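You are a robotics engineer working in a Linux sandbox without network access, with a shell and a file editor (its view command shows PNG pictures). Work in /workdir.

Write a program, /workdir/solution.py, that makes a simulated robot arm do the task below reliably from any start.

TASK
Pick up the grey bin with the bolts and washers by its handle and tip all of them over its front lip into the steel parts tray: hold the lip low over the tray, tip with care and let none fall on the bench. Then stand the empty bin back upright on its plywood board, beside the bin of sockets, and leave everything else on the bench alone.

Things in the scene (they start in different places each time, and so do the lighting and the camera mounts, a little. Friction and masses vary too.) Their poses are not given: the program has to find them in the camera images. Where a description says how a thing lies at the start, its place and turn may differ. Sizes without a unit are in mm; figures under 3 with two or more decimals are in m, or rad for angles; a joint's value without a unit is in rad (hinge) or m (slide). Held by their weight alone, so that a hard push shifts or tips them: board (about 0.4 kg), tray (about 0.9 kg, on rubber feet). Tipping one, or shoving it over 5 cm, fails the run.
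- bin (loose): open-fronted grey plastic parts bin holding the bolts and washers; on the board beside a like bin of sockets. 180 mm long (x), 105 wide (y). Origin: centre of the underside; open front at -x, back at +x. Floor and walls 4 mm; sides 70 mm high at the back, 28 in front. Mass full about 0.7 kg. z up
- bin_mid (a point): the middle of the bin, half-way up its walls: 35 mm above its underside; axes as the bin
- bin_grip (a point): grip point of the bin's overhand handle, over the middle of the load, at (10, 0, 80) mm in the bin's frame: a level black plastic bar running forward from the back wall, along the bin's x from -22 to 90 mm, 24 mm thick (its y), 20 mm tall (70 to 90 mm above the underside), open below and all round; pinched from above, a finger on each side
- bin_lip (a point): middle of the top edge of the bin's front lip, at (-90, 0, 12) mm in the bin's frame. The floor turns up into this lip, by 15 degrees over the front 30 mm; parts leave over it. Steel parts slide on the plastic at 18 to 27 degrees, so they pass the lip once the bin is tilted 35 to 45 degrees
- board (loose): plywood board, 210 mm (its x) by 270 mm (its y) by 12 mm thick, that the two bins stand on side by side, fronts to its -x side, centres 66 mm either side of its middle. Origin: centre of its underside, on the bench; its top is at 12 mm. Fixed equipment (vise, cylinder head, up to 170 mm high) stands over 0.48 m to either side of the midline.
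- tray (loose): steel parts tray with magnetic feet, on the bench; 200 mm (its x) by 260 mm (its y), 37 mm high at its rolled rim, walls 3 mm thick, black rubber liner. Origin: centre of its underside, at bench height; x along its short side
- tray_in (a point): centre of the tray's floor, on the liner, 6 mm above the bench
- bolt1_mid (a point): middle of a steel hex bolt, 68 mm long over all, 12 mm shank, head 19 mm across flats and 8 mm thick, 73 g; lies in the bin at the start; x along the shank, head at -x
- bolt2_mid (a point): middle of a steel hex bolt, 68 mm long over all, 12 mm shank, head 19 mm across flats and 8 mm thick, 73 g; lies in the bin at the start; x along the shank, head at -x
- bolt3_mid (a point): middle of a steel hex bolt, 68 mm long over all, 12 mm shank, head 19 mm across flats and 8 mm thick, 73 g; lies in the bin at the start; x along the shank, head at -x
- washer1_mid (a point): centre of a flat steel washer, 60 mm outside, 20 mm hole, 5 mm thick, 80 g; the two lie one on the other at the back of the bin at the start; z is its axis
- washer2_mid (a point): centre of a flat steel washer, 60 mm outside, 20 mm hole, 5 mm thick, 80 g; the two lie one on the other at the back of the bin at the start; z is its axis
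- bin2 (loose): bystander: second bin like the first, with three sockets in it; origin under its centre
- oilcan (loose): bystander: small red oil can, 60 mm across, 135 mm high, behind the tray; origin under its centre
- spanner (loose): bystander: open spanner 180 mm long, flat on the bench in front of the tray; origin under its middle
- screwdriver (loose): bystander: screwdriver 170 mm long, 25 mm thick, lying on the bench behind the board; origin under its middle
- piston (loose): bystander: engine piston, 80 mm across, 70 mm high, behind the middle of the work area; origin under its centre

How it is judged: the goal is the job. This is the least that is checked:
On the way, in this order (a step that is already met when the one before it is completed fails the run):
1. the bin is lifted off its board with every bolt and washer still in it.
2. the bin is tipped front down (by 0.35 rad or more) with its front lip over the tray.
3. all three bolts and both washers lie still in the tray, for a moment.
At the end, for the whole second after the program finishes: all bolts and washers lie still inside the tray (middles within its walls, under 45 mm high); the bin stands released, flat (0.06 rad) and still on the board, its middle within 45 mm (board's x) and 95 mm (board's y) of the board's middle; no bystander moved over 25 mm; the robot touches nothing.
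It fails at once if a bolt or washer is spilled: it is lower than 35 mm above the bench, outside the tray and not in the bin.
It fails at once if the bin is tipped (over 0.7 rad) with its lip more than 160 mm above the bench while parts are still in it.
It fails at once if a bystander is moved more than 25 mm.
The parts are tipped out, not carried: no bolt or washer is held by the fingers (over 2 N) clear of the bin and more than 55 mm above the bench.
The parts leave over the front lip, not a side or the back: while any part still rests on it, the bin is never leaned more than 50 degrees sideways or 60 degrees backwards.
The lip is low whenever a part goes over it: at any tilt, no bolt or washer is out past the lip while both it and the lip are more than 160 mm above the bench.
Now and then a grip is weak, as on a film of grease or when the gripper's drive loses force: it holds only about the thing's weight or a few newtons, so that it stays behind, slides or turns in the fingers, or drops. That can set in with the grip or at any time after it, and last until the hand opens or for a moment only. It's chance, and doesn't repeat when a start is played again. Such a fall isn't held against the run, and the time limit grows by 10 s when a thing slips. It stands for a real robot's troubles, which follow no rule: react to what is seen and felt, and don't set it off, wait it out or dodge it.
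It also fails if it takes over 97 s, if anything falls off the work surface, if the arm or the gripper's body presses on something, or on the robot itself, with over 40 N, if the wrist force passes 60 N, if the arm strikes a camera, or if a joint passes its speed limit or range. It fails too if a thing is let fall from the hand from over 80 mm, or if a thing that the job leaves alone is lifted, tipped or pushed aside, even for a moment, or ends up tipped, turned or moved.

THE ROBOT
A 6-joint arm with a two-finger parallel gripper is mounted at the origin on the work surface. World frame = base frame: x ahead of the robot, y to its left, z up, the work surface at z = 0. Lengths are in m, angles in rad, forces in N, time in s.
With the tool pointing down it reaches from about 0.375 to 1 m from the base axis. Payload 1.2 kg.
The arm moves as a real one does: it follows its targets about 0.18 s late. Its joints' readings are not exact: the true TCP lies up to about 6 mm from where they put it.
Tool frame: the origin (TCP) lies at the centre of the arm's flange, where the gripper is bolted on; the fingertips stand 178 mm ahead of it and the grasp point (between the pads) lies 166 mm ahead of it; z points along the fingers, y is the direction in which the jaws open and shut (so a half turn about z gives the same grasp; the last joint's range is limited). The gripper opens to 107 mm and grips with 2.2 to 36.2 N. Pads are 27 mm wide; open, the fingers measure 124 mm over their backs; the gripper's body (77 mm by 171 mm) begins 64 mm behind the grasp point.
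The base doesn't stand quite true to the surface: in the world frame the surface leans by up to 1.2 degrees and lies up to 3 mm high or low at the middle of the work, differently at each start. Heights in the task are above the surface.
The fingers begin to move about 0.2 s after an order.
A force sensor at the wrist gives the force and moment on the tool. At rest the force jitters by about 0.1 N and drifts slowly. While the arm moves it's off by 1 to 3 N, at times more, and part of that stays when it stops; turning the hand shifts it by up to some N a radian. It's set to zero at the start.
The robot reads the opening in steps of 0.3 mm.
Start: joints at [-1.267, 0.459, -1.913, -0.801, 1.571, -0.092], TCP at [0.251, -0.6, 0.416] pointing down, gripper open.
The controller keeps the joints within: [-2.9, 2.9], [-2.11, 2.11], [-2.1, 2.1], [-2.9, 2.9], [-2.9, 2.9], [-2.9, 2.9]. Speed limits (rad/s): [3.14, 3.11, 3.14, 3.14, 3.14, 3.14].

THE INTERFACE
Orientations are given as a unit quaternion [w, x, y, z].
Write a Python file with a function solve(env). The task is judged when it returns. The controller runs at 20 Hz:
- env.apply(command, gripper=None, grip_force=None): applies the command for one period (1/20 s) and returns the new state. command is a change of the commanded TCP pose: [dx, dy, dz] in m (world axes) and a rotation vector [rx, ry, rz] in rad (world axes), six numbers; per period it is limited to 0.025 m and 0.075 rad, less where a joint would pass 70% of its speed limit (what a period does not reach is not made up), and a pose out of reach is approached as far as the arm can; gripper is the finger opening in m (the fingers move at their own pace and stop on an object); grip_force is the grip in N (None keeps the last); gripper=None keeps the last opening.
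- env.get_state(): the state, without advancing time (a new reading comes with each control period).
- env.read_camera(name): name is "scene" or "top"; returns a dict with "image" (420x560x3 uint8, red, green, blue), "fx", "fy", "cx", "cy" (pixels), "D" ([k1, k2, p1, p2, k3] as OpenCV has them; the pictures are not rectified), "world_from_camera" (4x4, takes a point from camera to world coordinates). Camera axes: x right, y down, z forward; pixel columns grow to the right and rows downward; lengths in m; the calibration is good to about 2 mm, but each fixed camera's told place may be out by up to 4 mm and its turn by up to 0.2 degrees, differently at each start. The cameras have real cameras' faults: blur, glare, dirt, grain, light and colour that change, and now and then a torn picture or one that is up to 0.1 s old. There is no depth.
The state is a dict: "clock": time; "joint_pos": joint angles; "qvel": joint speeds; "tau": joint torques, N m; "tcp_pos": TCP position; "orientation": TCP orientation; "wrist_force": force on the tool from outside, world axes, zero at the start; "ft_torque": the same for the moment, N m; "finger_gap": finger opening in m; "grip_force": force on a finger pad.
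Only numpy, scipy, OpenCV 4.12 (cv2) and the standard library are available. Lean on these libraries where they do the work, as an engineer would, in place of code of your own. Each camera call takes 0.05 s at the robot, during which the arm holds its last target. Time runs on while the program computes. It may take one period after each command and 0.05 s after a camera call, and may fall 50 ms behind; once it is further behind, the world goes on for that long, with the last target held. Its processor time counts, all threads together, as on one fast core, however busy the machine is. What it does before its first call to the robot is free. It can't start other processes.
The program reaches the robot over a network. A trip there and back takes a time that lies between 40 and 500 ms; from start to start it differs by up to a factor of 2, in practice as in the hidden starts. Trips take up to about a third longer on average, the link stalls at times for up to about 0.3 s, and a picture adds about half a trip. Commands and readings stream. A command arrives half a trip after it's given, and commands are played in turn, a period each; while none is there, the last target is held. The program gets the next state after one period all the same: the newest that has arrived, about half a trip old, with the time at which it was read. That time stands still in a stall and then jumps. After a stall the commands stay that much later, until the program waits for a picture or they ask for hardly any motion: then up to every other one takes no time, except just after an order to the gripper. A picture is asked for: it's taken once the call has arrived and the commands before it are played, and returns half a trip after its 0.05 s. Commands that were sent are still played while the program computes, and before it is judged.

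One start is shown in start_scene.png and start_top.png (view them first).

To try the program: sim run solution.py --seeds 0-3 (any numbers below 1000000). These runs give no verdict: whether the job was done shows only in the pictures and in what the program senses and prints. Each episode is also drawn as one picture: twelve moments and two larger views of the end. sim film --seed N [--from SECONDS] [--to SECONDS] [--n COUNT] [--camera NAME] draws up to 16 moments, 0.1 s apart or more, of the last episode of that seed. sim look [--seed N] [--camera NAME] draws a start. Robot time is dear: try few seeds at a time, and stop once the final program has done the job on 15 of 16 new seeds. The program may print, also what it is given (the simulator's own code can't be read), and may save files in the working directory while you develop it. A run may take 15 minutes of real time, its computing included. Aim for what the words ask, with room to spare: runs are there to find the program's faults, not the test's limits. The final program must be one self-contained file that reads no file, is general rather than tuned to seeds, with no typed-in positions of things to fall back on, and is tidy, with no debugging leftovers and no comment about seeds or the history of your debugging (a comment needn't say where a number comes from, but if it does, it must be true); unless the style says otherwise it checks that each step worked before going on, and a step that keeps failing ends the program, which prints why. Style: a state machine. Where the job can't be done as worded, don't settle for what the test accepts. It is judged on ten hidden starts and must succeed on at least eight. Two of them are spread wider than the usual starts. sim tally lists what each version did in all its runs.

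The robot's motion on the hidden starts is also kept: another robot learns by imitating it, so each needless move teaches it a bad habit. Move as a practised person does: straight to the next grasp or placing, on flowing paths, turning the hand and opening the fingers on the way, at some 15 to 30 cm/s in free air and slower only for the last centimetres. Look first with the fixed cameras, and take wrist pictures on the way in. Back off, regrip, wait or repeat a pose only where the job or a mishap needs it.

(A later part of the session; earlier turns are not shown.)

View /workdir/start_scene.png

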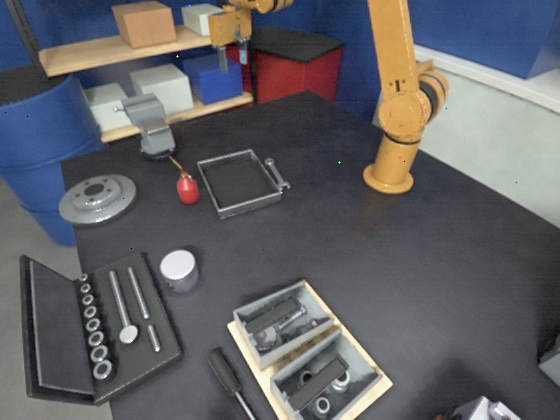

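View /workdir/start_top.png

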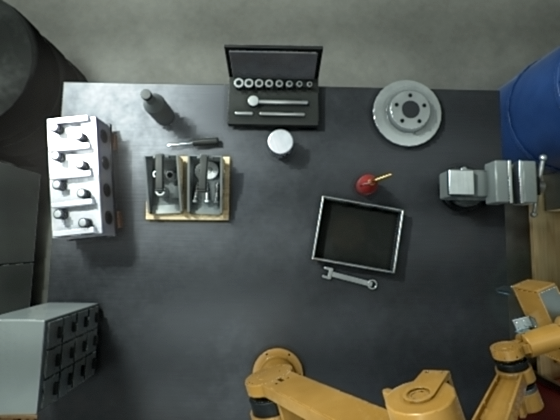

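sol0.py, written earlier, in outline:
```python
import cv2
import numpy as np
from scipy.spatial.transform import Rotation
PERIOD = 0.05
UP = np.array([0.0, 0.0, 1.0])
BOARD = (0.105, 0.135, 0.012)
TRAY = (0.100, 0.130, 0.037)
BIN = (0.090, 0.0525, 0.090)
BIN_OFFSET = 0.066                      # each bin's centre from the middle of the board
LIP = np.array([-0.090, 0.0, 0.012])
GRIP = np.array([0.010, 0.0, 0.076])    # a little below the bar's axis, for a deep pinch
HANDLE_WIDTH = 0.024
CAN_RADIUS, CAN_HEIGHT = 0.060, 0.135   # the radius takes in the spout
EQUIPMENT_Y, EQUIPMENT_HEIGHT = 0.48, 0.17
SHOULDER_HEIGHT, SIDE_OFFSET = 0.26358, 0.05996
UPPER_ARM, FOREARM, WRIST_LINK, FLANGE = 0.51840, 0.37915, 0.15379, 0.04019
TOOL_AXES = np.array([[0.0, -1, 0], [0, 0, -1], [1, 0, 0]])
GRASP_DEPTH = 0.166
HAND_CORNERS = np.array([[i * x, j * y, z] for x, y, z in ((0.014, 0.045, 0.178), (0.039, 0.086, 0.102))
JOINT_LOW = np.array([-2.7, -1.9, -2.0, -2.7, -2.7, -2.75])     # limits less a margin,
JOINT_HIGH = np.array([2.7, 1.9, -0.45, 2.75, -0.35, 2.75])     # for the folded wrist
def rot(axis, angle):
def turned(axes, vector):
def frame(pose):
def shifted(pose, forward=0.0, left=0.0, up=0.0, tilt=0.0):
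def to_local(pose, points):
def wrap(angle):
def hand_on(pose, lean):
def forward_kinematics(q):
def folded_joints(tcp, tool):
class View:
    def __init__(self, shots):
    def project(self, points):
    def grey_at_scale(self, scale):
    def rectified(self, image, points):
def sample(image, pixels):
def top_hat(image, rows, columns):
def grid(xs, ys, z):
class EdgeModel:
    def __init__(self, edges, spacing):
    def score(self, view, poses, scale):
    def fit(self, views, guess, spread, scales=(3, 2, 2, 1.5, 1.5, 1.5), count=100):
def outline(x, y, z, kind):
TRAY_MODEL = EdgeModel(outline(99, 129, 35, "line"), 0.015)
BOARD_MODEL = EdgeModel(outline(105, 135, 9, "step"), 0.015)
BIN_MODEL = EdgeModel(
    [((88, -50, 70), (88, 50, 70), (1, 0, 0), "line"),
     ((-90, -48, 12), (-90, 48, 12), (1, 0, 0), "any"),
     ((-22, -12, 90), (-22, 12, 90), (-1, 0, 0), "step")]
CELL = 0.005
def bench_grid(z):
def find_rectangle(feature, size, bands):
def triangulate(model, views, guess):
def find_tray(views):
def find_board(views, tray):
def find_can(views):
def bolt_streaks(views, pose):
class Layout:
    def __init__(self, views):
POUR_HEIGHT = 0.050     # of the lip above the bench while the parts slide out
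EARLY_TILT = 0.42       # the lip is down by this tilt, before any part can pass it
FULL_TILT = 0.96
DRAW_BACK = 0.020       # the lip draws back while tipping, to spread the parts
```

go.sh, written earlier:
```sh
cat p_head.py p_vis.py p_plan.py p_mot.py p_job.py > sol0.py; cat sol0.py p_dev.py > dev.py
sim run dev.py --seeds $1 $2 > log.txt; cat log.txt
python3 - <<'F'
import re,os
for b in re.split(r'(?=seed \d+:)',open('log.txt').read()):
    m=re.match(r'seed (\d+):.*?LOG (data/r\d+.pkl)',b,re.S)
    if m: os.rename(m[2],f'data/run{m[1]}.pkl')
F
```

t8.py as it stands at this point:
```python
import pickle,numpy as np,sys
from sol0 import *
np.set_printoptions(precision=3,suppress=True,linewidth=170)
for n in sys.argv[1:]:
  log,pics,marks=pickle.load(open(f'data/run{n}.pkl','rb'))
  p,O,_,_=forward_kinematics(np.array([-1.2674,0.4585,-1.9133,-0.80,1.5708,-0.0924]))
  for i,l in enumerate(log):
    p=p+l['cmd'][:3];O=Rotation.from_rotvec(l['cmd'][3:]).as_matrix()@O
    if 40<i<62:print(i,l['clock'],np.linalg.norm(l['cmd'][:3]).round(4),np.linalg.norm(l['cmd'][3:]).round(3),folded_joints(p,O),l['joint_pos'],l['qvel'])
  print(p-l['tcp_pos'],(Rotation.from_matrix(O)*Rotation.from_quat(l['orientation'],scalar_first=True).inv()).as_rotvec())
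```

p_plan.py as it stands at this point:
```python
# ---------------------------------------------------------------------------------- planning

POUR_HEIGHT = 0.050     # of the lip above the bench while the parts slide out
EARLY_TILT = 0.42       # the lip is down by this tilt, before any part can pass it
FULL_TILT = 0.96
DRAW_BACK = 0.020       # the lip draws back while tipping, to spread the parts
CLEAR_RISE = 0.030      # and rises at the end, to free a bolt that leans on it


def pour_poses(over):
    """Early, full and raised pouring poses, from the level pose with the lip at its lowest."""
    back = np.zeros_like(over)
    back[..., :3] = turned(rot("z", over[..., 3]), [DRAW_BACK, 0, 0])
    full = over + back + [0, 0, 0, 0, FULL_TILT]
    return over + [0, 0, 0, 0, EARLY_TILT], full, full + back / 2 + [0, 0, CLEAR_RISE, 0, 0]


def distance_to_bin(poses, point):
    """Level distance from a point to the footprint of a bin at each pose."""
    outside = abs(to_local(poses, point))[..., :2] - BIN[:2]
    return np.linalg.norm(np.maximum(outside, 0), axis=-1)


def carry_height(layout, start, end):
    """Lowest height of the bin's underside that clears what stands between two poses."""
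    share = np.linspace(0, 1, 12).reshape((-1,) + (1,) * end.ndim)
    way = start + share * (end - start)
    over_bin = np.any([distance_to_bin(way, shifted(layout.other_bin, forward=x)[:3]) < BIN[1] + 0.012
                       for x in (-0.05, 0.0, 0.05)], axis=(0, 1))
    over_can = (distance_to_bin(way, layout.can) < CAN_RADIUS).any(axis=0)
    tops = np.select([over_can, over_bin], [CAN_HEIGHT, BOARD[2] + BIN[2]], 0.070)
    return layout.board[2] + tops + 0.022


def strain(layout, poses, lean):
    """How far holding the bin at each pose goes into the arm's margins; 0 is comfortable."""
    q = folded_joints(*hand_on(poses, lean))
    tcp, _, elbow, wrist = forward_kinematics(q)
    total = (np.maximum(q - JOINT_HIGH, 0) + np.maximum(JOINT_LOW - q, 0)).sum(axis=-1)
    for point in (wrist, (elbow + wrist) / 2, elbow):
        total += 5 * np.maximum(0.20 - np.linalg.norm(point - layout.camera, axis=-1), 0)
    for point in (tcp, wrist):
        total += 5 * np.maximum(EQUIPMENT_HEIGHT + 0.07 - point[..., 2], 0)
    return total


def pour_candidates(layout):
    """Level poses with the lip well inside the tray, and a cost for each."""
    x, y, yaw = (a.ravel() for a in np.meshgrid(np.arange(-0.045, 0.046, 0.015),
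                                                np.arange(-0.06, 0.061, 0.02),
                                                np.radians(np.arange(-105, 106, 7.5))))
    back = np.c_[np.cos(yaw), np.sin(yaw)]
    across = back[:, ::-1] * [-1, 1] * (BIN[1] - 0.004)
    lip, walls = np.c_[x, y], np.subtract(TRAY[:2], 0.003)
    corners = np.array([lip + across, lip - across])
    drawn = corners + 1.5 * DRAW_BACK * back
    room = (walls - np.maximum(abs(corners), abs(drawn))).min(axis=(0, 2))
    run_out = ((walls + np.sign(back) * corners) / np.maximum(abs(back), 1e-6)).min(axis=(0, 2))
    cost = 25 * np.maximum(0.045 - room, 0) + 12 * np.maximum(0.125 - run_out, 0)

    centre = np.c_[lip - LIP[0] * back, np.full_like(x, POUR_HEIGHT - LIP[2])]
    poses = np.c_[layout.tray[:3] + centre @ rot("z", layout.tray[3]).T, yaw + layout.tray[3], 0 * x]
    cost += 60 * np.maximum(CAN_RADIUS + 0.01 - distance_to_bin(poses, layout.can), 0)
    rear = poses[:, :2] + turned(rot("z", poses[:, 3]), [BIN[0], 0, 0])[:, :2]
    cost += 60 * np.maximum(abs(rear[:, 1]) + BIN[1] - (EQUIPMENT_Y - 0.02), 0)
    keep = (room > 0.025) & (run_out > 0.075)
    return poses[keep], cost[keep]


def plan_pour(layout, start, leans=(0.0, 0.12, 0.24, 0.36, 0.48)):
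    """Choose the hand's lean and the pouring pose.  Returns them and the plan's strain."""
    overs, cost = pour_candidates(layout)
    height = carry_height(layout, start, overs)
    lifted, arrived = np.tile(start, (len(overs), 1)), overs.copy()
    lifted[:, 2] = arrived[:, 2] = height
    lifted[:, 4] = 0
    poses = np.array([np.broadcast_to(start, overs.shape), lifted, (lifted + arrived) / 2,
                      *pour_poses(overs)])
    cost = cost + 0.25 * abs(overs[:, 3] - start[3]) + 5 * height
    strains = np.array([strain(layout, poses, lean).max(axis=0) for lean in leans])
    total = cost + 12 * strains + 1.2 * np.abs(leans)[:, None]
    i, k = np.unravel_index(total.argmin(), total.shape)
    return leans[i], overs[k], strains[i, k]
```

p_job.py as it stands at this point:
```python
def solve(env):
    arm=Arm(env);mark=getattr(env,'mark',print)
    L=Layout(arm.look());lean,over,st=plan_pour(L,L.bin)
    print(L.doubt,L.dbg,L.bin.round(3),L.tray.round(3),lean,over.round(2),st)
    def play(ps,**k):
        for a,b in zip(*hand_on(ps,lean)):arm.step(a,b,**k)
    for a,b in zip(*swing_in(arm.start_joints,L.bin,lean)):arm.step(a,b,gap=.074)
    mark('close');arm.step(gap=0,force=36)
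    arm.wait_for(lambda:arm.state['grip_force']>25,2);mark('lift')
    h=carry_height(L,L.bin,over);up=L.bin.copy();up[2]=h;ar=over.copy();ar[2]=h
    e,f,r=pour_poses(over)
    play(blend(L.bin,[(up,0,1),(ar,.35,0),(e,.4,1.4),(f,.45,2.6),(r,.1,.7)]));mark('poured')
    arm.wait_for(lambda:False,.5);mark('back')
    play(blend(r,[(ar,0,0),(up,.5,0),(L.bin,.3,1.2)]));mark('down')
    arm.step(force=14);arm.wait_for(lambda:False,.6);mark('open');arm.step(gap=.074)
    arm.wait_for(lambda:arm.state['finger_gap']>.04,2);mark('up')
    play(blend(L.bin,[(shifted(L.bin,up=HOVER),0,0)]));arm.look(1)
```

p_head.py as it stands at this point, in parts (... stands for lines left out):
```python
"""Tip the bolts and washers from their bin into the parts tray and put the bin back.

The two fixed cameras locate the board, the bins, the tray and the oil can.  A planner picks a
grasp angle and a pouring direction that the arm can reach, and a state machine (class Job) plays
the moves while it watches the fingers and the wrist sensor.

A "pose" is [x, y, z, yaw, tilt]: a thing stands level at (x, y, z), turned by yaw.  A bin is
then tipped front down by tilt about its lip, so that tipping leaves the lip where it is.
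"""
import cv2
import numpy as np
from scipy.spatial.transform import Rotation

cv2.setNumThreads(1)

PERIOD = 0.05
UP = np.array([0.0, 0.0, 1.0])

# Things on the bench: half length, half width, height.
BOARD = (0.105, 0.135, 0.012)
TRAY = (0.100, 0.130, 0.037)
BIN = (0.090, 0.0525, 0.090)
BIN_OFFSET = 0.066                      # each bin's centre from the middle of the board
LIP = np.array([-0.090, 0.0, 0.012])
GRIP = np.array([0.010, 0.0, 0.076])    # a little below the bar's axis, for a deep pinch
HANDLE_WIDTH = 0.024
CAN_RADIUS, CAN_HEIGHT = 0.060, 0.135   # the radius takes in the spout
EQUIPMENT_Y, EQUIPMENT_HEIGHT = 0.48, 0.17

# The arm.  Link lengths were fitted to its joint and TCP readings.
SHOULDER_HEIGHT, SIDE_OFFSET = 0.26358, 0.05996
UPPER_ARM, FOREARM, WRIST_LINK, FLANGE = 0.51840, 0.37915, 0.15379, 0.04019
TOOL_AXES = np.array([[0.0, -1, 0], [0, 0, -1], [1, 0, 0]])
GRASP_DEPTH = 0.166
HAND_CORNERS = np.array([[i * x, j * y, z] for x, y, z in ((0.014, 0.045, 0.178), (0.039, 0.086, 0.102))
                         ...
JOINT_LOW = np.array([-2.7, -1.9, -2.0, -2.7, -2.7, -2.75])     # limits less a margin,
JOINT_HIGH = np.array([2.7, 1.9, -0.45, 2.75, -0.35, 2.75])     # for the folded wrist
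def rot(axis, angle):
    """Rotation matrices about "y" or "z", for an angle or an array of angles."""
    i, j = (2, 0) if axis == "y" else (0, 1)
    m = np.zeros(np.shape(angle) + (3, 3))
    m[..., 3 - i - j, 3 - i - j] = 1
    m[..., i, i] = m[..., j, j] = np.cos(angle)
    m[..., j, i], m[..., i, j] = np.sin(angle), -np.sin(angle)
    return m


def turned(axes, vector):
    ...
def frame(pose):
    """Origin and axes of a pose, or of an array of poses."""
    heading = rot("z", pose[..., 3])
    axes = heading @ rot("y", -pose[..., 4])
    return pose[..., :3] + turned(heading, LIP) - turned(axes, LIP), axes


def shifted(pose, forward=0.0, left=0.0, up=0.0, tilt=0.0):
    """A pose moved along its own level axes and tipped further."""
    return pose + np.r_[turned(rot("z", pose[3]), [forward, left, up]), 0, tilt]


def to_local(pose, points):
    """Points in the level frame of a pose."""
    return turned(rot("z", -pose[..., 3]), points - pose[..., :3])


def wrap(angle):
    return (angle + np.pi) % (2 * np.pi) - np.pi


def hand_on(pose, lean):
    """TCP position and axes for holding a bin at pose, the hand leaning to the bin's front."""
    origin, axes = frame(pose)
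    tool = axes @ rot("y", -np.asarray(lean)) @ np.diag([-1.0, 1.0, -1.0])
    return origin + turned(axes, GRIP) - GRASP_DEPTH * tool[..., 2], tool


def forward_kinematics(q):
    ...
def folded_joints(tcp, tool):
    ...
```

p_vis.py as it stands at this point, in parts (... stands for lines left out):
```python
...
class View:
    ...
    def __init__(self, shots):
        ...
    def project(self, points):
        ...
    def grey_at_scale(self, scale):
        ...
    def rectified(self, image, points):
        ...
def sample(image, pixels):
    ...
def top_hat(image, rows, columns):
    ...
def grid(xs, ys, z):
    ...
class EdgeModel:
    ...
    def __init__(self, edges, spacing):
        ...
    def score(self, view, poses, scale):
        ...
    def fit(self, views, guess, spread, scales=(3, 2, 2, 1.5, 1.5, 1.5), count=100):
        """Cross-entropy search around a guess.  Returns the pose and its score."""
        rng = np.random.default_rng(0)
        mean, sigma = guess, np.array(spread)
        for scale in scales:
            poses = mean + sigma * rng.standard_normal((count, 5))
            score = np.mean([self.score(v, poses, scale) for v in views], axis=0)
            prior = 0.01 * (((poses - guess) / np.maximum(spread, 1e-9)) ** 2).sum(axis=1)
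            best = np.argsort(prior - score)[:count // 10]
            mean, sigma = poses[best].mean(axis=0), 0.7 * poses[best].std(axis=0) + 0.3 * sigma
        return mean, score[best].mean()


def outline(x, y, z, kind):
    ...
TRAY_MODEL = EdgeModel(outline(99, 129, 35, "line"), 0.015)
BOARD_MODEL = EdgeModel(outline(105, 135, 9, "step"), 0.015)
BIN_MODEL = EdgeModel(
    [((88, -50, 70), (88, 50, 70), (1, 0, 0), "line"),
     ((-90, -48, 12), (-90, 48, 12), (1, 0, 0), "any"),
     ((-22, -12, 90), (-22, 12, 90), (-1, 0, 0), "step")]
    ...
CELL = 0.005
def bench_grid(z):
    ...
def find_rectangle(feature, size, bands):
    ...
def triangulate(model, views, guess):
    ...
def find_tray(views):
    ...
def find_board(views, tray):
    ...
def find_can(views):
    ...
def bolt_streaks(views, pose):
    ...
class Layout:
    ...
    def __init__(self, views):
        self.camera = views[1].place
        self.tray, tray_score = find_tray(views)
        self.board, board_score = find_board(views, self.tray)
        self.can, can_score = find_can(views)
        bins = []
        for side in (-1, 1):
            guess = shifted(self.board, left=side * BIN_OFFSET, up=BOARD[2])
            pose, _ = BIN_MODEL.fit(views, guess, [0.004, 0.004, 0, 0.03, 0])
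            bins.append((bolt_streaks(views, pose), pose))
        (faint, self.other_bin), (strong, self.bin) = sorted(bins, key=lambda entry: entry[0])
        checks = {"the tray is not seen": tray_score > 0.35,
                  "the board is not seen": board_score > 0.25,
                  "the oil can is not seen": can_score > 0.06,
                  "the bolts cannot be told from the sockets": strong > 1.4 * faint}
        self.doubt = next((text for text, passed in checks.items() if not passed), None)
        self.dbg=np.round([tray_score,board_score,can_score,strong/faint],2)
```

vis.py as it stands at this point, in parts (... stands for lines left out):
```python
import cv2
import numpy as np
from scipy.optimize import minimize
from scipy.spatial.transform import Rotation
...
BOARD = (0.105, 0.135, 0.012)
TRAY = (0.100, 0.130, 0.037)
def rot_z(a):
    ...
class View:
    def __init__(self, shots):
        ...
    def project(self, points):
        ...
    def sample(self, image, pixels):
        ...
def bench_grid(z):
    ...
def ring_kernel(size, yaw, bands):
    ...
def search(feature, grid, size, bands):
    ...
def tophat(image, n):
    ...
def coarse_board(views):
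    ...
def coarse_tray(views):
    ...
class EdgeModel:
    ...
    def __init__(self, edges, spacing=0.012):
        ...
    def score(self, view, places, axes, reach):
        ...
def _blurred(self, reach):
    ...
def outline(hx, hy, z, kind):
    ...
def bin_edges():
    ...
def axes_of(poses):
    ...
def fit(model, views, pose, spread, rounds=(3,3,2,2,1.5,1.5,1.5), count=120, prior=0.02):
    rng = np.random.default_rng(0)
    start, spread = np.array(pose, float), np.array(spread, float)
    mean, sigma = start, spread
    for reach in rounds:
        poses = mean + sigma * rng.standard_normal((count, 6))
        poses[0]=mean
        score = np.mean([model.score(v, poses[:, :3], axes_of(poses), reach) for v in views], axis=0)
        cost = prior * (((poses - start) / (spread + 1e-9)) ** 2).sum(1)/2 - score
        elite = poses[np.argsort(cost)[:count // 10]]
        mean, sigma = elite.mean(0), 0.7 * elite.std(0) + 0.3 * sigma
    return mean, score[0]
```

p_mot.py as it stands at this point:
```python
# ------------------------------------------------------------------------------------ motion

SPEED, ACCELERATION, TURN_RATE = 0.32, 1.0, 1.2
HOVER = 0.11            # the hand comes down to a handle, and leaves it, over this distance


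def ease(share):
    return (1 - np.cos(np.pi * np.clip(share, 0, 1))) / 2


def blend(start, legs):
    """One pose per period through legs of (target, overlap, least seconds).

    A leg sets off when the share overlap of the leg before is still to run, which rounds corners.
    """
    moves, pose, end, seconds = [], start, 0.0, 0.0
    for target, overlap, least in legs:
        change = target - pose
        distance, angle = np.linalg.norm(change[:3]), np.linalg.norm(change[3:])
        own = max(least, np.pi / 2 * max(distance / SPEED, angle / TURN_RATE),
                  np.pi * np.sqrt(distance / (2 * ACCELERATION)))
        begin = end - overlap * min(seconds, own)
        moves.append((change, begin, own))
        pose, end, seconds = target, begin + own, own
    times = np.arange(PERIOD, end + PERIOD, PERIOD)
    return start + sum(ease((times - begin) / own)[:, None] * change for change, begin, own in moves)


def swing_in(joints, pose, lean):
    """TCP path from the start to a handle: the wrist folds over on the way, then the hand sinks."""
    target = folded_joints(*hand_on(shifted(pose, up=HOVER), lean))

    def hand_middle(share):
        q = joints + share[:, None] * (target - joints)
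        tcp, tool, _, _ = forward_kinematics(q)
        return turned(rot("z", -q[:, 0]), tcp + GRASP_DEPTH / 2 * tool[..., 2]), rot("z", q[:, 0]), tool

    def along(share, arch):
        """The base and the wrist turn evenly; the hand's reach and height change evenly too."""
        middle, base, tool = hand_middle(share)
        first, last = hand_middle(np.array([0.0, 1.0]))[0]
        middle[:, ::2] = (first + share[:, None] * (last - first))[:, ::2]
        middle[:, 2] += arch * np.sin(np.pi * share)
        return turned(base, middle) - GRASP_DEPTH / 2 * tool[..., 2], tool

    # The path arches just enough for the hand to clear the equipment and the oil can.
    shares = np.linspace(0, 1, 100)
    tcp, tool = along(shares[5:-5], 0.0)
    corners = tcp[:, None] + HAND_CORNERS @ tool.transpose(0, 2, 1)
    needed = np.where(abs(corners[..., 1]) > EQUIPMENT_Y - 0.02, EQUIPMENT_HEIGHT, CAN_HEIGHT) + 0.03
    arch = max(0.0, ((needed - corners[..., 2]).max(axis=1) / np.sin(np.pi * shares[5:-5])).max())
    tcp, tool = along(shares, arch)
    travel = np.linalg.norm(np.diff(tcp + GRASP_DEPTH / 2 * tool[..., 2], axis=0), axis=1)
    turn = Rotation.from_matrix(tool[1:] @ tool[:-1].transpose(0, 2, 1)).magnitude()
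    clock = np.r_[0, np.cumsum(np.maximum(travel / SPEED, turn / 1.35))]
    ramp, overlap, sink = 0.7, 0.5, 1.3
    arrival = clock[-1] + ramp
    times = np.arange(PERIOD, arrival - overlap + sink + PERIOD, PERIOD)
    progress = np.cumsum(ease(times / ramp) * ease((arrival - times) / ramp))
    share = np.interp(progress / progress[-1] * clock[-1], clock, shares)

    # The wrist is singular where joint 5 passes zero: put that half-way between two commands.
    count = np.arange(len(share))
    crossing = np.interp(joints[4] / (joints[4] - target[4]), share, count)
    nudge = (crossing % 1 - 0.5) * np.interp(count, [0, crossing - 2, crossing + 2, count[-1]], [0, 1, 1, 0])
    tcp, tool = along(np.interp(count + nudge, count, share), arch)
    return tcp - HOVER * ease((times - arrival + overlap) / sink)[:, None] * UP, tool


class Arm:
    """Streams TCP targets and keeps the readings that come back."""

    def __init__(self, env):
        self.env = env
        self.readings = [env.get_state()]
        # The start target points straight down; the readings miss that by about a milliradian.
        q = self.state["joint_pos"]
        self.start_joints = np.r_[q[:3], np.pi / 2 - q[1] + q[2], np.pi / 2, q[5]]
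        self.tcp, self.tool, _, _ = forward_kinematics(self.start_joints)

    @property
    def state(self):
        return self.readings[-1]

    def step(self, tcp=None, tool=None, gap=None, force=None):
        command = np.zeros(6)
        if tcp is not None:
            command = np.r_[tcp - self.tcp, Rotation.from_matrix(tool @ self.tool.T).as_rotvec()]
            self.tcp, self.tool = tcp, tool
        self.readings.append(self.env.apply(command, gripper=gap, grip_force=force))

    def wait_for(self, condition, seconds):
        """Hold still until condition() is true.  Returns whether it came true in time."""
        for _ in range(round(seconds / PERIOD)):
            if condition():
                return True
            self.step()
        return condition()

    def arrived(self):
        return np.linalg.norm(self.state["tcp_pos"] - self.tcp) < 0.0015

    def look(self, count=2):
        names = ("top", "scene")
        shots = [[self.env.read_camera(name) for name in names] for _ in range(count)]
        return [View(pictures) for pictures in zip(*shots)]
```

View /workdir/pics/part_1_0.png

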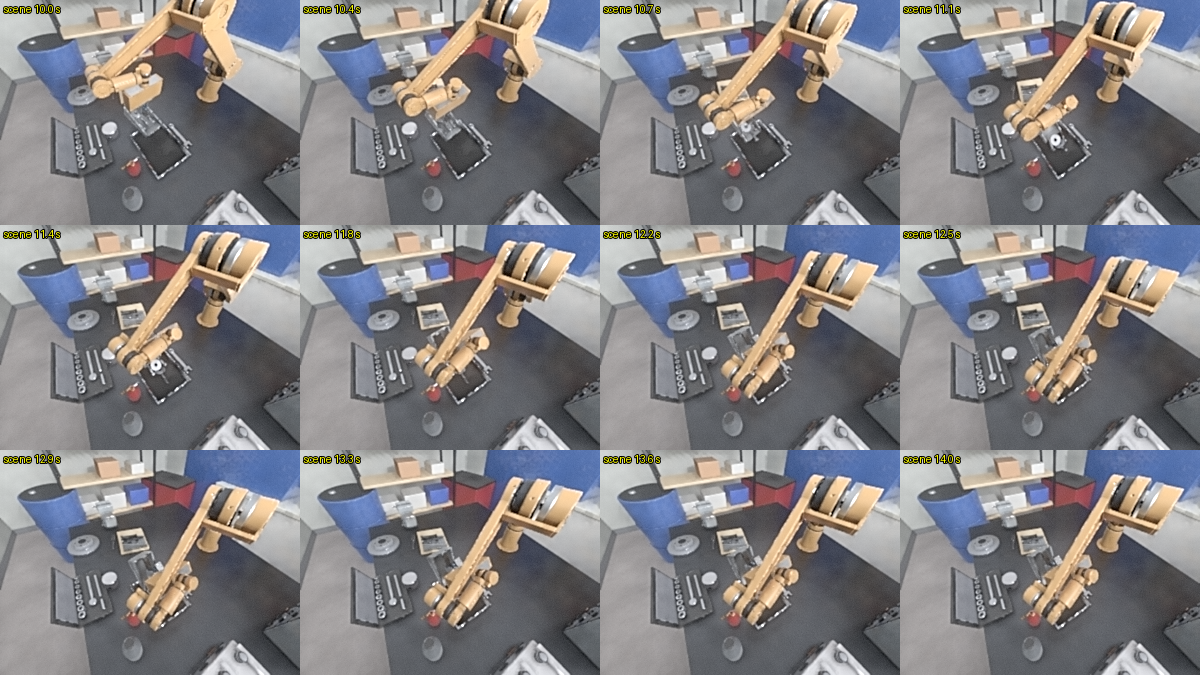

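```bash
cd /workdir; sed -i 's/^EARLY_TILT = 0.42 /EARLY_TILT = 0.30 /' p_plan.py; sed -i 's/(e,.4,1.4),(f,.45,2.6)/(e,.5,1.3),(f,.4,2.8)/' p_job.py; bash go.sh 1-6 --film
cat > t10.py <<'E'
import pickle,numpy as np,sys
from sol0 import *
for n in sys.argv[1:]:
    log,pics,marks=pickle.load(open(f'data/run{n}.pkl','rb'));m={t:i for i,t in marks}
    O=Rotation.from_quat([l['orientation'] for l in log],scalar_first=True).as_matrix();z=O[...,2]
    T=np.array([l['ft_torque'] for l in log])-.665*np.cross(z,-UP);Tp=(T*O[...,1]).sum(1);F=np.array([l['wrist_force'][2] for l in log]);P=np.array([l['tcp_pos'] for l in log])
    tilt=np.arcsin(-O[:,2,0]);gap=np.array([l['finger_gap'] for l in log]);i=np.arange(len(log))
    try:
        c=m['close'];f0=F[c+2:c+7].mean();t0=Tp[c+2:c+7].mean();lean=tilt[c+7];lev=(abs(tilt-lean)<.04)&(P[:,2]>P[c+7,2]+.06)&(abs(np.gradient(P[:,2]))<.0015)
        a=lev&(i>m['lift'])&(i<m['poured']);b=lev&(i>m['back'])&(i<m['down']);k=slice(m['back']-5,m['back'])
        print(n,'lean %.2f full %.2f (%d, sd %.2f) empty %.2f (%d) lost %.2f ratio %.2f | Tfull %.3f Tempty %.3f | tilt F %.2f T %.3f | setdown %.1f mingap %.4f minforce %.1f'%(lean,f0-F[a].mean(),a.sum(),F[a].std(),f0-F[b].mean(),b.sum(),F[b].mean()-F[a].mean(),(f0-F[b].mean())/(f0-F[a].mean()),Tp[a].mean()-t0,Tp[b].mean()-t0,f0-F[k].mean(),Tp[k].mean()-t0,F[m['open']]-f0,gap[m['lift']:m['down']].min(),min(l['grip_force'] for l in log[m['lift']:m['down']])))
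    except Exception as e:print(n,e)
E
python3 t10.py 0 1 2 3 4 5 6
```

```text
seed 1: ran (23.82 s, 0.21 s of it while the program computed)
  peaks (forces smoothed over 0.04 s; joint_speed as a share of its limit): {'wrist_N': 8.24, 'joint_speed': 0.38}
  printed:
    None [0.78 0.69 0.38 7.14] [0.523 0.356 0.013 0.165 0.   ] [ 0.429 -0.18   0.001 -0.043  0.   ] 0.12 [ 0.41 -0.31  0.04 -1.74  0.  ] 0.0
    LOG data/r3917772.pkl [('close', 6.7), ('lift', 7.3), ('poured', 14.9), ('back', 15.4), ('down', 20.2), ('open', 20.9), ('up', 21.3)]
seed 2: ran (20.17 s, 0.22 s of it while the program computed)
  peaks (forces smoothed over 0.04 s; joint_speed as a share of its limit): {'wrist_N': 7.75, 'joint_speed': 0.37}
  printed:
    None [0.86 0.83 0.42 3.37] [ 0.499 -0.178  0.008 -0.178  0.   ] [ 0.543  0.271  0.001 -0.221  0.   ] 0.0 [ 0.6   0.18  0.04 -0.88  0.  ] 0.0
    LOG data/r3763940.pkl [('close', 6.2), ('lift', 6.8), ('poured', 12.8), ('back', 13.3), ('down', 16.6), ('open', 17.3), ('up', 17.7)]
seed 3: ran (19.32 s, 0.22 s of it while the program computed)
  peaks (forces smoothed over 0.04 s; joint_speed as a share of its limit): {'wrist_N': 7.29, 'joint_speed': 0.55}
  printed:
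    None [0.82 0.75 0.41 5.72] [0.544 0.207 0.012 0.031 0.   ] [ 0.408 -0.133 -0.002 -0.169  0.   ] 0.0 [ 0.46 -0.04  0.04  1.01  0.  ] 0.0
    LOG data/r3704785.pkl [('close', 6.3), ('lift', 7.0), ('poured', 12.5), ('back', 13.0), ('down', 15.8), ('open', 16.4), ('up', 16.9)]
seed 4: ran (19.62 s, 0.21 s of it while the program computed)
  peaks (forces smoothed over 0.04 s; joint_speed as a share of its limit): {'wrist_N': 7.2, 'joint_speed': 0.5}
  printed:
    None [0.72 0.8  0.39 6.06] [ 0.512 -0.075  0.013 -0.179  0.   ] [ 0.496  0.301  0.002 -0.165  0.   ] 0.0 [ 0.53  0.2   0.04 -1.08  0.  ] 0.0
    LOG data/r3879914.pkl [('close', 6.3), ('lift', 7.1), ('poured', 12.7), ('back', 13.2), ('down', 16.0), ('open', 16.7), ('up', 17.1)]
seed 5: ran (19.78 s, 0.2 s of it while the program computed)
  peaks (forces smoothed over 0.04 s; joint_speed as a share of its limit): {'wrist_N': 8.28, 'joint_speed': 0.5}
  printed:
    None [0.89 0.79 0.24 5.34] [ 0.593 -0.295  0.009 -0.108  0.   ] [0.44  0.115 0.001 0.07  0.   ] 0.12 [ 0.47 -0.01  0.04 -1.24  0.  ] 0.0
    LOG data/r3824356.pkl [('close', 6.2), ('lift', 6.8), ('poured', 12.6), ('back', 13.1), ('down', 16.1), ('open', 16.8), ('up', 17.2)]
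seed 6: ran (19.74 s, 0.2 s of it while the program computed)
  peaks (forces smoothed over 0.04 s; joint_speed as a share of its limit): {'wrist_N': 6.82, 'joint_speed': 0.51}
  printed:
    None [0.83 0.84 0.47 7.22] [ 0.536 -0.079  0.01  -0.093  0.   ] [ 0.586  0.254 -0.    -0.085  0.   ] 0.0 [ 0.62  0.15  0.04 -1.13  0.  ] 0.0
    LOG data/r4272849.pkl [('close', 6.4), ('lift', 7.0), ('poured', 12.6), ('back', 13.1), ('down', 16.0), ('open', 16.6), ('up', 17.1)]
seed 1 drawn, picture: /workdir/pics/film_27_1.png
seed 2 drawn, picture: /workdir/pics/film_27_2.png
seed 3 drawn, picture: /workdir/pics/film_27_3.png
seed 4 drawn, picture: /workdir/pics/film_27_4.png
seed 5 drawn, picture: /workdir/pics/film_27_5.png
seed 6 drawn, picture: /workdir/pics/film_27_6.png
6 run
0 lean 0.00 full 6.92 (34, sd 0.47) empty 3.28 (30) lost 3.64 ratio 0.47 | Tfull -0.006 Tempty -0.004 | tilt F 0.42 T 0.584 | setdown 4.0 mingap 0.0240 minforce 35.7
1 lean 0.12 full 6.85 (49, sd 0.54) empty 3.26 (50) lost 3.59 ratio 0.48 | Tfull 0.201 Tempty 0.119 | tilt F 6.41 T 0.772 | setdown 3.9 mingap 0.0240 minforce 35.9
2 lean 0.00 full 6.95 (25, sd 0.49) empty 3.06 (21) lost 3.89 ratio 0.44 | Tfull 0.035 Tempty 0.037 | tilt F 4.18 T 0.647 | setdown 6.1 mingap 0.0240 minforce 35.9
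3 lean 0.00 full 6.36 (13, sd 0.40) empty 2.81 (11) lost 3.55 ratio 0.44 | Tfull -0.023 Tempty -0.010 | tilt F 2.73 T 0.539 | setdown 3.8 mingap 0.0240 minforce 35.9
4 lean -0.00 full 6.28 (15, sd 0.32) empty 2.68 (13) lost 3.60 ratio 0.43 | Tfull 0.076 Tempty 0.057 | tilt F 3.27 T 0.607 | setdown 5.4 mingap 0.0240 minforce 36.0
5 lean 0.12 full 6.96 (14, sd 0.43) empty 3.17 (16) lost 3.79 ratio 0.45 | Tfull 0.150 Tempty 0.077 | tilt F 3.69 T 0.874 | setdown 5.3 mingap 0.0237 minforce 35.7
6 lean 0.00 full 5.55 (14, sd 0.25) empty 2.09 (12) lost 3.46 ratio 0.38 | Tfull 0.003 Tempty 0.011 | tilt F 0.34 T 0.419 | setdown 4.4 mingap 0.0237 minforce 35.9
```

```bash
cd /workdir; cat > ends.py <<'E'
import cv2,sys,glob,os,numpy as np
ims=[]
for n in sys.argv[1:]:
    f=max(glob.glob(f'pics/film_*_{n}.png'),key=os.path.getmtime);im=cv2.imread(f)[675:]
    im=np.hstack([im[90:330,60:560],im[100:450,650:1100][::1][:240*0+350].copy().astype(np.uint8)[np.linspace(0,349,240).astype(int)][:,np.linspace(0,449,309).astype(int)]])
    cv2.putText(im,n,(5,20),0,.7,(0,255,255),2);ims.append(im)
if len(ims)%2:ims.append(ims[0]*0)
cv2.imwrite('pics/ends.png',np.vstack([np.hstack(ims[i:i+2]) for i in range(0,len(ims),2)]))
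E
python3 ends.py 1 2 3 4 5 6; sim tally
```

View /workdir/pics/ends.png

View /workdir/pics/film_27_1.png

```text
version 1, grab.py: 2 runs, on seeds 0-1; peak wrist force 0 N, highest fall 0 mm, largest shift of a thing to be left alone 0 mm
version 2, grab.py: 14 runs, on seeds 2-15; peak wrist force 0 N, highest fall 0 mm, largest shift of a thing to be left alone 0 mm
version 3, kin.py: 1 runs, on seeds 3; peak wrist force 1 N, highest fall 0 mm, largest shift of a thing to be left alone 0 mm
version 4, kin2.py: 1 runs, on seeds 3; peak wrist force 0 N, highest fall 0 mm, largest shift of a thing to be left alone 0 mm
version 5, dev.py: 2 runs, on seeds 0-1; peak wrist force 62 N, highest fall 0 mm, largest shift of a thing to be left alone 0 mm
version 6, dev.py: 1 runs, on seeds 0; peak wrist force 8 N, highest fall 7 mm, largest shift of a thing to be left alone 0 mm
version 7, dev.py: 6 runs, on seeds 1-6; peak wrist force 8 N, highest fall 11 mm, largest shift of a thing to be left alone 0 mm
The program as it stands hasn't run.
```

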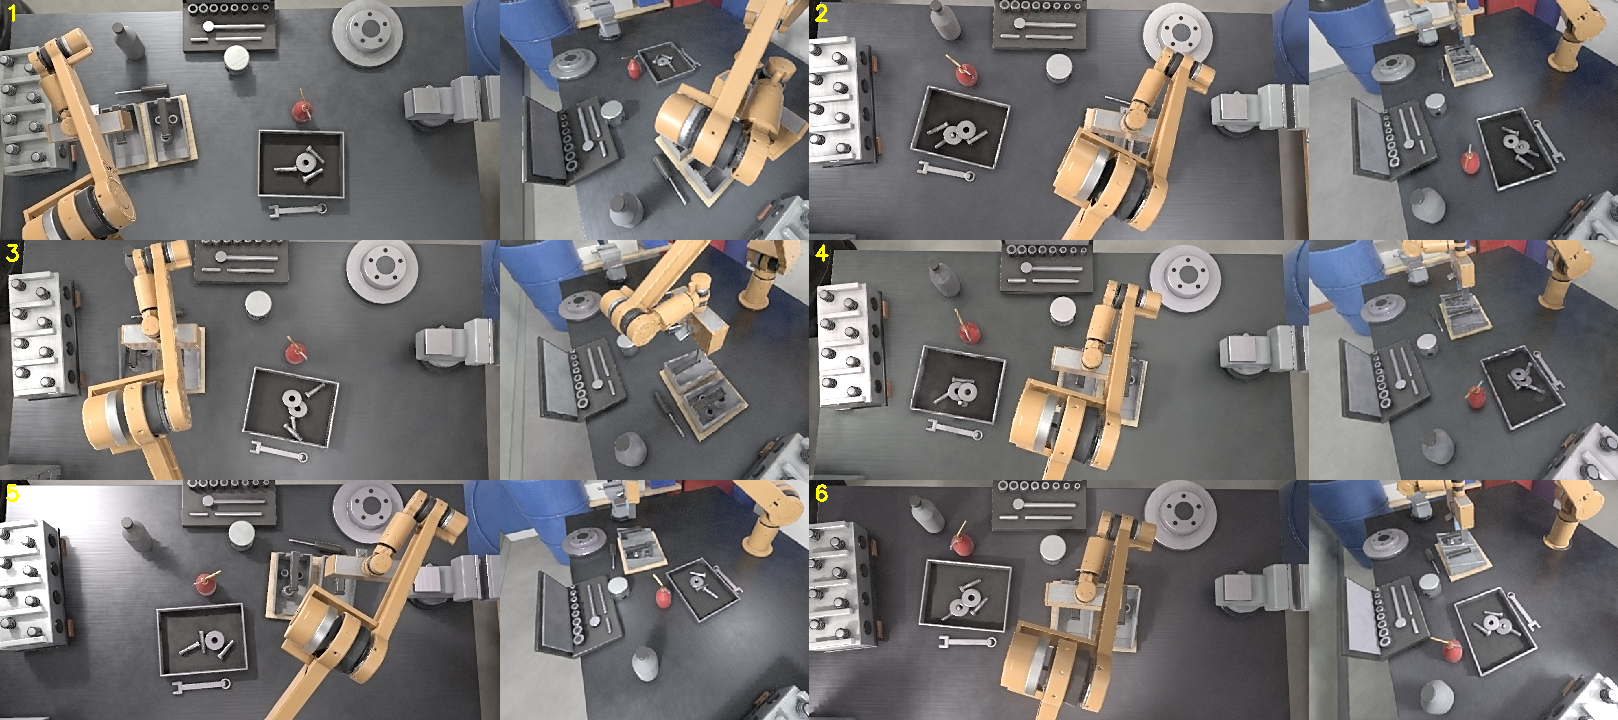

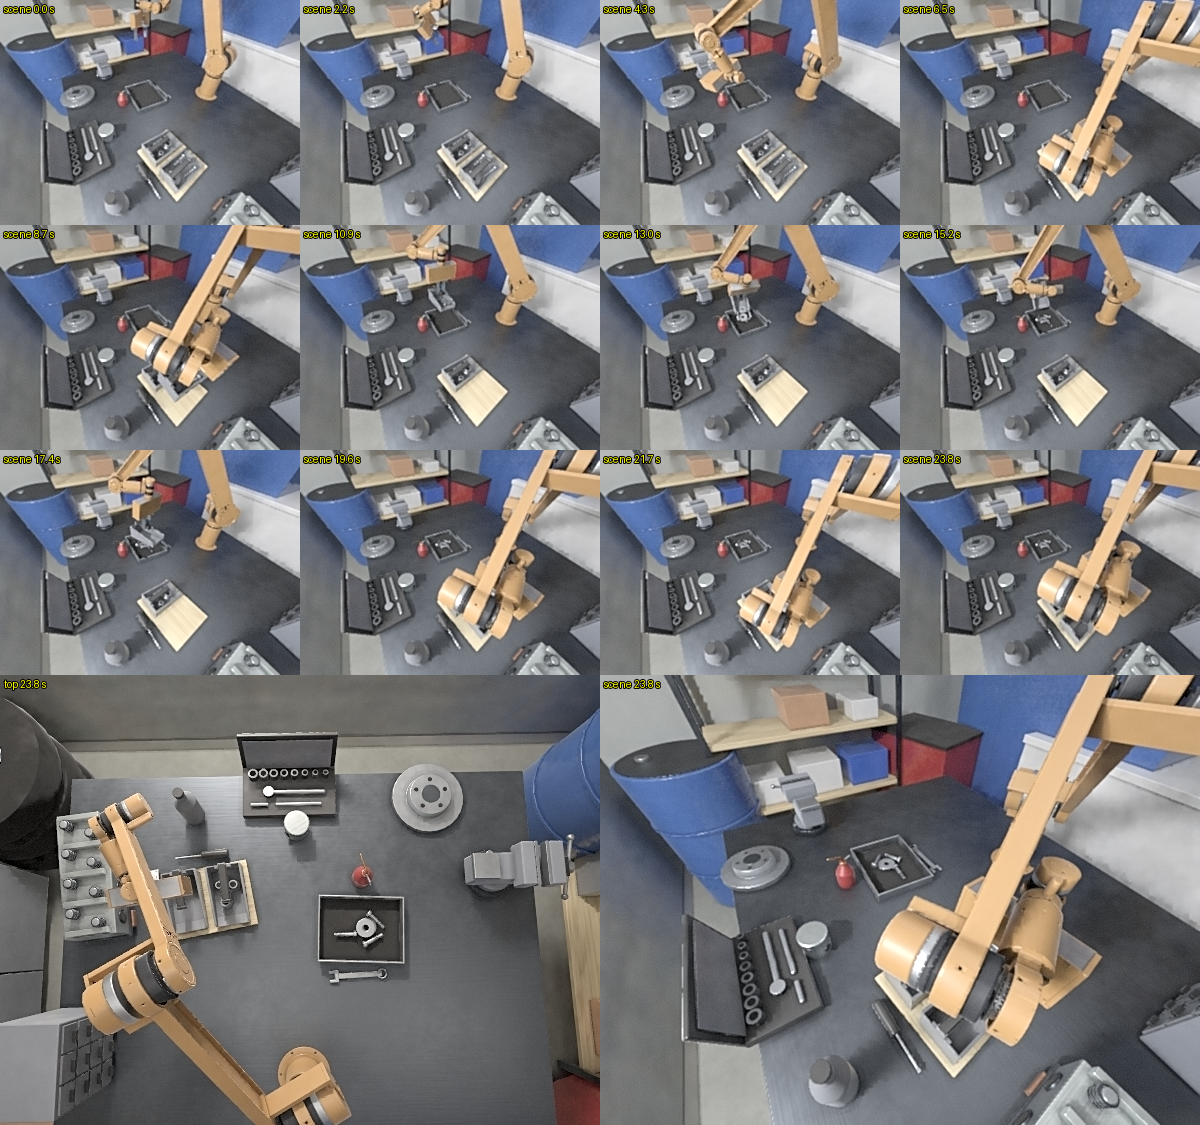

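```bash
cd /workdir; python3 - <<'E'
import re
def sub(f,*pairs):
    s=open(f).read()
    for a,b in pairs:
        assert a in s,(f,a); s=s.replace(a,b)
    open(f,'w').write(s)
sub('p_head.py',
('''A "pose" is [x, y, z, yaw, tilt]: a thing stands level at (x, y, z), turned by yaw.  A bin is
then tipped front down by tilt about its lip, so that tipping leaves the lip where it is.''',
'''A "pose" is [x, y, z, yaw, tilt, roll]: a thing stands level at (x, y, z), turned by yaw.  A bin
is then tipped front down by tilt and rolled, both about its lip, so that the lip stays in place.'''),
('''about "y" or "z", for''','''about "x", "y" or "z", for'''),
('(2, 0) if axis == "y" else (0, 1)','{"x": (1, 2), "y": (2, 0), "z": (0, 1)}[axis]'),
('rot("y", -pose[..., 4])\n','rot("y", -pose[..., 4]) @ rot("x", pose[..., 5])\n'),
('''def shifted(pose, forward=0.0, left=0.0, up=0.0, tilt=0.0):
    """A pose moved along its own level axes and tipped further."""
    return pose + np.r_[turned(rot("z", pose[3]), [forward, left, up]), 0, tilt]
''','''def shifted(pose, along=0.0, left=0.0, up=0.0, tilt=0.0):
    """A pose moved along its own level axes and tipped further."""
    moved = pose + [0, 0, 0, 0, tilt, 0]
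    moved[..., :3] += turned(rot("z", pose[..., 3]), [along, left, up])
    return moved


def level_at(pose, height):
    """A pose set level and brought to a height."""
    level = pose * [1, 1, 0, 1, 0, 0]
    level[..., 2] = height
    return level
'''),
('''def wrap(angle):
    return (angle + np.pi) % (2 * np.pi) - np.pi


''',''),
('''rot("y", -np.asarray(lean)) @ np.diag([-1.0, 1.0, -1.0])
    return origin + turned(axes, GRIP) - GRASP_DEPTH * tool[..., 2], tool
''','''rot("y", np.pi - lean)
    return origin + turned(axes, GRIP) - GRASP_DEPTH * tool[..., 2], tool


def pose_in_hand(tcp, tool, lean):
    """The inverse of hand_on: the pose of the bin that a hand holds, or would hold."""
    axes = tool @ rot("y", lean - np.pi)
    yaw, pitch, roll = Rotation.from_matrix(axes).as_euler("ZYX")
    lip = tcp + GRASP_DEPTH * tool[:, 2] + axes @ (LIP - GRIP)
    return np.r_[lip - rot("z", yaw) @ LIP, yaw, -pitch, roll]
'''))
sub('p_vis.py',
('(count, 5)','(count, 6)'),('yaw, 0]','yaw, 0, 0]'),('0.04, 0])','0.04, 0, 0])'),('0.03, 0])','0.03, 0, 0])'),
("        self.dbg=np.round([tray_score,board_score,can_score,strong/faint],2)\n",'''
    def ground(self, points):
        """Height of whatever a falling bin would meet under each point."""
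        def outside(pose, size):
            return (abs(to_local(pose, points))[..., :2] - size[:2]).max(axis=-1)

        tray = outside(self.tray, TRAY)
        return np.select(
            [outside(self.other_bin, BIN) < -0.01, outside(self.board, BOARD) < 0, abs(tray) < 0.006, tray < 0],
            [self.other_bin[2] + 0.04, self.board[2] + BOARD[2], self.tray[2] + TRAY[2], self.tray[2] + TRAY_FLOOR],
            (self.board[2] + self.tray[2]) / 2)


UNDERSIDE = grid(np.linspace(-0.09, 0.09, 16), np.linspace(-0.05, 0.05, 6), 0.0).reshape(-1, 3)
UNDERSIDE[:, 2] = np.interp(UNDERSIDE[:, 0], [-0.09, -0.06], [0.008, 0.0])


def find_loose_bin(views, layout, near):
    return near,0
'''))
sub('p_head.py',('BIN = (0.090','TRAY_FLOOR = 0.006\nBIN = (0.090'))
s=open('p_plan.py').read()
a=s.index('    back = np.zeros_like(over)');b=s.index('def distance_to_bin')
s=s[:a]+'''    full = shifted(over, along=DRAW_BACK, tilt=FULL_TILT)
    return shifted(over, tilt=EARLY_TILT), full, shifted(full, along=DRAW_BACK / 2, up=CLEAR_RISE)


'''+s[b:]
a=s.index('def plan_pour')
s=s[:a]+'''def plan_pour(layout, start):
    """Choose the hand's lean and the pouring pose.  Returns them and the plan's strain."""
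    overs, cost = pour_candidates(layout)
    height = carry_height(layout, start, overs)
    lifted, arrived = level_at(np.broadcast_to(start, overs.shape), height), level_at(overs, height)
    pouring = np.array([lifted, (lifted + arrived) / 2, *pour_poses(overs)])
    resting = np.array([start, shifted(start, up=HOVER), layout.bin, shifted(layout.bin, up=HOVER)])
    cost = cost + 0.25 * abs(overs[:, 3] - start[3]) + 10 * height
    strains = np.array([np.maximum(strain(layout, pouring, lean).max(axis=0),
                                   strain(layout, resting, lean).max()) for lean in LEANS])
    total = cost + 12 * strains + 1.2 * LEANS[:, None]
    i, k = np.unravel_index(total.argmin(), total.shape)
    return LEANS[i], overs[k], strains[i, k]


'''
s=s.replace("forward=x","along=x").replace("yaw + layout.tray[3], 0 * x]","yaw + layout.tray[3], 0 * x, 0 * x]")
s=s.replace("[CAN_HEIGHT, BOARD[2] + BIN[2]], 0.070)\n    return layout.board[2] + tops + 0.022","[CAN_HEIGHT, BOARD[2] + BIN[2]], PISTON_HEIGHT)\n    return layout.board[2] + tops + 0.028")
s=s.replace("POUR_HEIGHT = ","HOVER = 0.11            # the hand comes down to a handle, and leaves it, over this distance\nLEANS = np.array([0.0, 0.12, 0.24, 0.36, 0.48])     # a leaning hand reaches further\nPOUR_HEIGHT = ",1)
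open('p_plan.py','w').write(s)
sub('p_head.py',('EQUIPMENT_Y,','PISTON_HEIGHT = 0.070\nEQUIPMENT_Y,'))
s=open('p_mot.py').read()
s=re.sub(r'HOVER = .*\n','',s,1)
s=s.replace("arch = max(0.0, ((needed - corners[..., 2]).max(axis=1) / np.sin(np.pi * shares[5:-5])).max())","arch = np.clip(((needed - corners[..., 2]).max(axis=1) / np.sin(np.pi * shares[5:-5])).max(), 0, 0.12)")
s=s[:s.index('class Arm')]+'''class Arm:
    """Streams TCP targets and keeps the readings that come back."""

    def __init__(self, env):
        self.env = env
        self.readings = [env.get_state()]
        # The start target points straight down; the readings miss that by about a milliradian.
        q = self.state["joint_pos"]
        self.take_up(np.r_[q[:3], np.pi / 2 - q[1] + q[2], np.pi / 2, q[5]])

    @property
    def state(self):
        return self.readings[-1]

    def take_up(self, joints):
        """Take the controller's target to be at these joint angles."""
        self.joints = joints
        self.tcp, self.tool, _, _ = forward_kinematics(joints)
        self.trail = [self.marker(self.tcp, self.tool)] * 2

    @staticmethod
    def marker(tcp, tool):
        """A hand pose as a vector in metres, for measuring how far apart two are."""
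        return np.r_[tcp + GRASP_DEPTH * tool[:, 2], 0.1 * tool.ravel()]

    @staticmethod
    def hand(state):
        return state["tcp_pos"], Rotation.from_quat(state["orientation"], scalar_first=True).as_matrix()

    def step(self, tcp=None, tool=None, gap=None, force=None):
        command = np.zeros(6)
        if tcp is not None:
            command = np.r_[tcp - self.tcp, Rotation.from_matrix(tool @ self.tool.T).as_rotvec()]
            self.tcp, self.tool = tcp, tool
            self.trail = self.trail[-40:] + [self.marker(tcp, tool)]
        self.readings.append(self.env.apply(command, gripper=gap, grip_force=force))

    def follow(self, tcps, tools, watch=lambda: None, gap=None, force=None):
        """Play a path.  If watch() reports trouble, brake along the path and return the report."""
        for i in range(len(tcps)):
            self.step(tcps[i], tools[i], gap, force)
            trouble = watch()
            if trouble:
                if i + 3 < len(tcps):
                    at = np.cumsum([0.8, 0.6, 0.4, 0.2])
                    turns = Slerp(range(4), Rotation.from_matrix(tools[i:i + 4]))(at).as_matrix()
                    for tcp, tool in zip(interp1d(range(4), tcps[i:i + 4], axis=0)(at), turns):
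                        self.step(tcp, tool)
                return trouble
        return None

    def wait_for(self, condition, seconds):
        """Hold still until condition() is true.  Returns whether it came true in time."""
        for _ in range(round(seconds / PERIOD)):
            if condition():
                return True
            self.step()
        return condition()

    def lag(self):
        """Distance from the hand to its present target."""
        return np.linalg.norm(self.marker(*self.hand(self.state)) - self.trail[-1])

    def stray(self):
        """Distance from the hand to the path it was lately sent along."""
        trail = np.array(self.trail) - self.marker(*self.hand(self.state))
        runs = np.diff(trail, axis=0)
        shares = np.clip(-(trail[:-1] * runs).sum(axis=1) / ((runs ** 2).sum(axis=1) + 1e-12), 0, 1)
        return np.linalg.norm(trail[:-1] + shares[:, None] * runs, axis=1).min()

    def settle(self):
        """Come to rest.  What the controller did not reach is lost, so go on from where it is."""
        if not self.wait_for(lambda: self.lag() < 0.002, 1.5):
            self.take_up(self.state["joint_pos"])

    def look(self, count=2):
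        """Views from the top and the scene camera."""
        shots = [[self.env.read_camera(name) for name in ("top", "scene")] for _ in range(count)]
        return [View(pictures) for pictures in zip(*shots)]


'''
open('p_mot.py','w').write(s)
sub('p_head.py',('from scipy.spatial.transform import Rotation','from scipy.interpolate import interp1d\nfrom scipy.spatial.transform import Rotation, Slerp'))
E
cat p_head.py p_vis.py p_plan.py p_mot.py > sol0.py
cat > t11.py <<'E'
import pickle,numpy as np,sys
from sol0 import *
np.set_printoptions(precision=1,suppress=True,linewidth=200)
class E:
    def __init__(s,log):s.log=log;s.i=-1
    def get_state(s):return s.log[0]
    def apply(s,*a,**k):s.i+=1;return s.log[s.i]
for n in range(7):
    log,pics,marks=pickle.load(open(f'data/run{n}.pkl','rb'));m={t:i for i,t in marks}
    a=Arm(E(log));o=[];g=[]
    for l in log:
        a.step(a.tcp+l['cmd'][:3],Rotation.from_rotvec(l['cmd'][3:]).as_matrix()@a.tool);o.append(a.stray()*1000);g.append(a.lag()*1000)
    o=np.array(o);print(o[:m['close']:5],o[m['close']:].max(),np.array(g[m['down']:m['open']:2]),np.array(g[m['close']:m['lift']:2]))
E
python3 t11.py
```

```text
[0.2 0.4 0.6 0.5 0.9 0.8 1.  1.1 1.2 1.4 1.4 1.5 1.5 1.5 1.4 1.2 0.8 2.  2.5 0.6 0.2] 3.49069508330656 [10.5  4.3  2.3  1.8  1.4  1.1  1. ] [7.4 3.1 1.1 0.8 0.7 0.5 0.5]
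[0.2 0.4 0.9 1.2 0.9 0.8 0.9 1.1 1.2 1.3 1.4 1.5 1.6 1.6 1.6 1.5 1.4 1.2 0.8 2.2 1.8 0.7 0.3] 2.618640836632603 [10.1  4.6  2.5  1.8  1.2  0.8  0.6] [9.1 3.8 1.4 0.8 0.7 0.5 0.6]
[0.1 0.3 0.7 0.9 0.9 0.8 1.  1.1 1.3 1.8 2.  1.6 1.6 1.5 1.4 1.2 0.8 2.1 2.6 0.5 0.1] 3.6099249812058516 [7.2 3.2 2.  2.  1.  0.9 0.9] [7.2 2.8 0.9 0.6 0.5 0.4]
[0.2 0.6 0.9 1.2 0.8 0.8 0.9 1.1 1.2 1.3 1.5 1.5 1.6 1.6 1.5 1.3 1.1 0.7 2.3 2.2 0.7 0.3] 4.154995065560117 [9.3 4.2 1.6 1.4 1.3 1.1 0.8] [8.3 3.1 1.2 0.8 0.7 0.5]
[0.1 0.2 0.7 0.7 0.9 0.8 0.9 1.1 1.2 1.8 1.9 1.6 1.4 1.4 1.3 1.3 1.  0.7 2.6 1.7 0.4] 3.6625545871310727 [8.2 3.5 1.9 1.4 1.  0.6 0.4] [22.7 13.3  6.4  2.4  0.8  0.6  0.5  0.4]
[0.1 0.2 0.6 1.2 0.9 0.9 1.  1.2 1.3 1.4 1.6 1.6 1.5 1.7 1.7 1.6 1.3 1.5 3.3 0.8 0.2] 3.705593009045289 [16.   7.8  3.4  2.1  1.7  1.3  1.1] [12.   5.5  2.   0.8  0.6  0.5  0.6]
[0.1 0.1 0.7 0.7 1.  0.8 0.9 1.1 1.2 1.6 1.9 1.6 1.6 1.5 1.5 1.3 1.  1.  3.3 1.  0.3] 3.491782651989783 [7.5 3.4 1.1 1.  0.9 0.8 0.7] [11.9  5.1  1.8  0.8  0.6  0.5  0.6]
<stdin>:102: DeprecationWarning: 'count' is passed as positional argument
```

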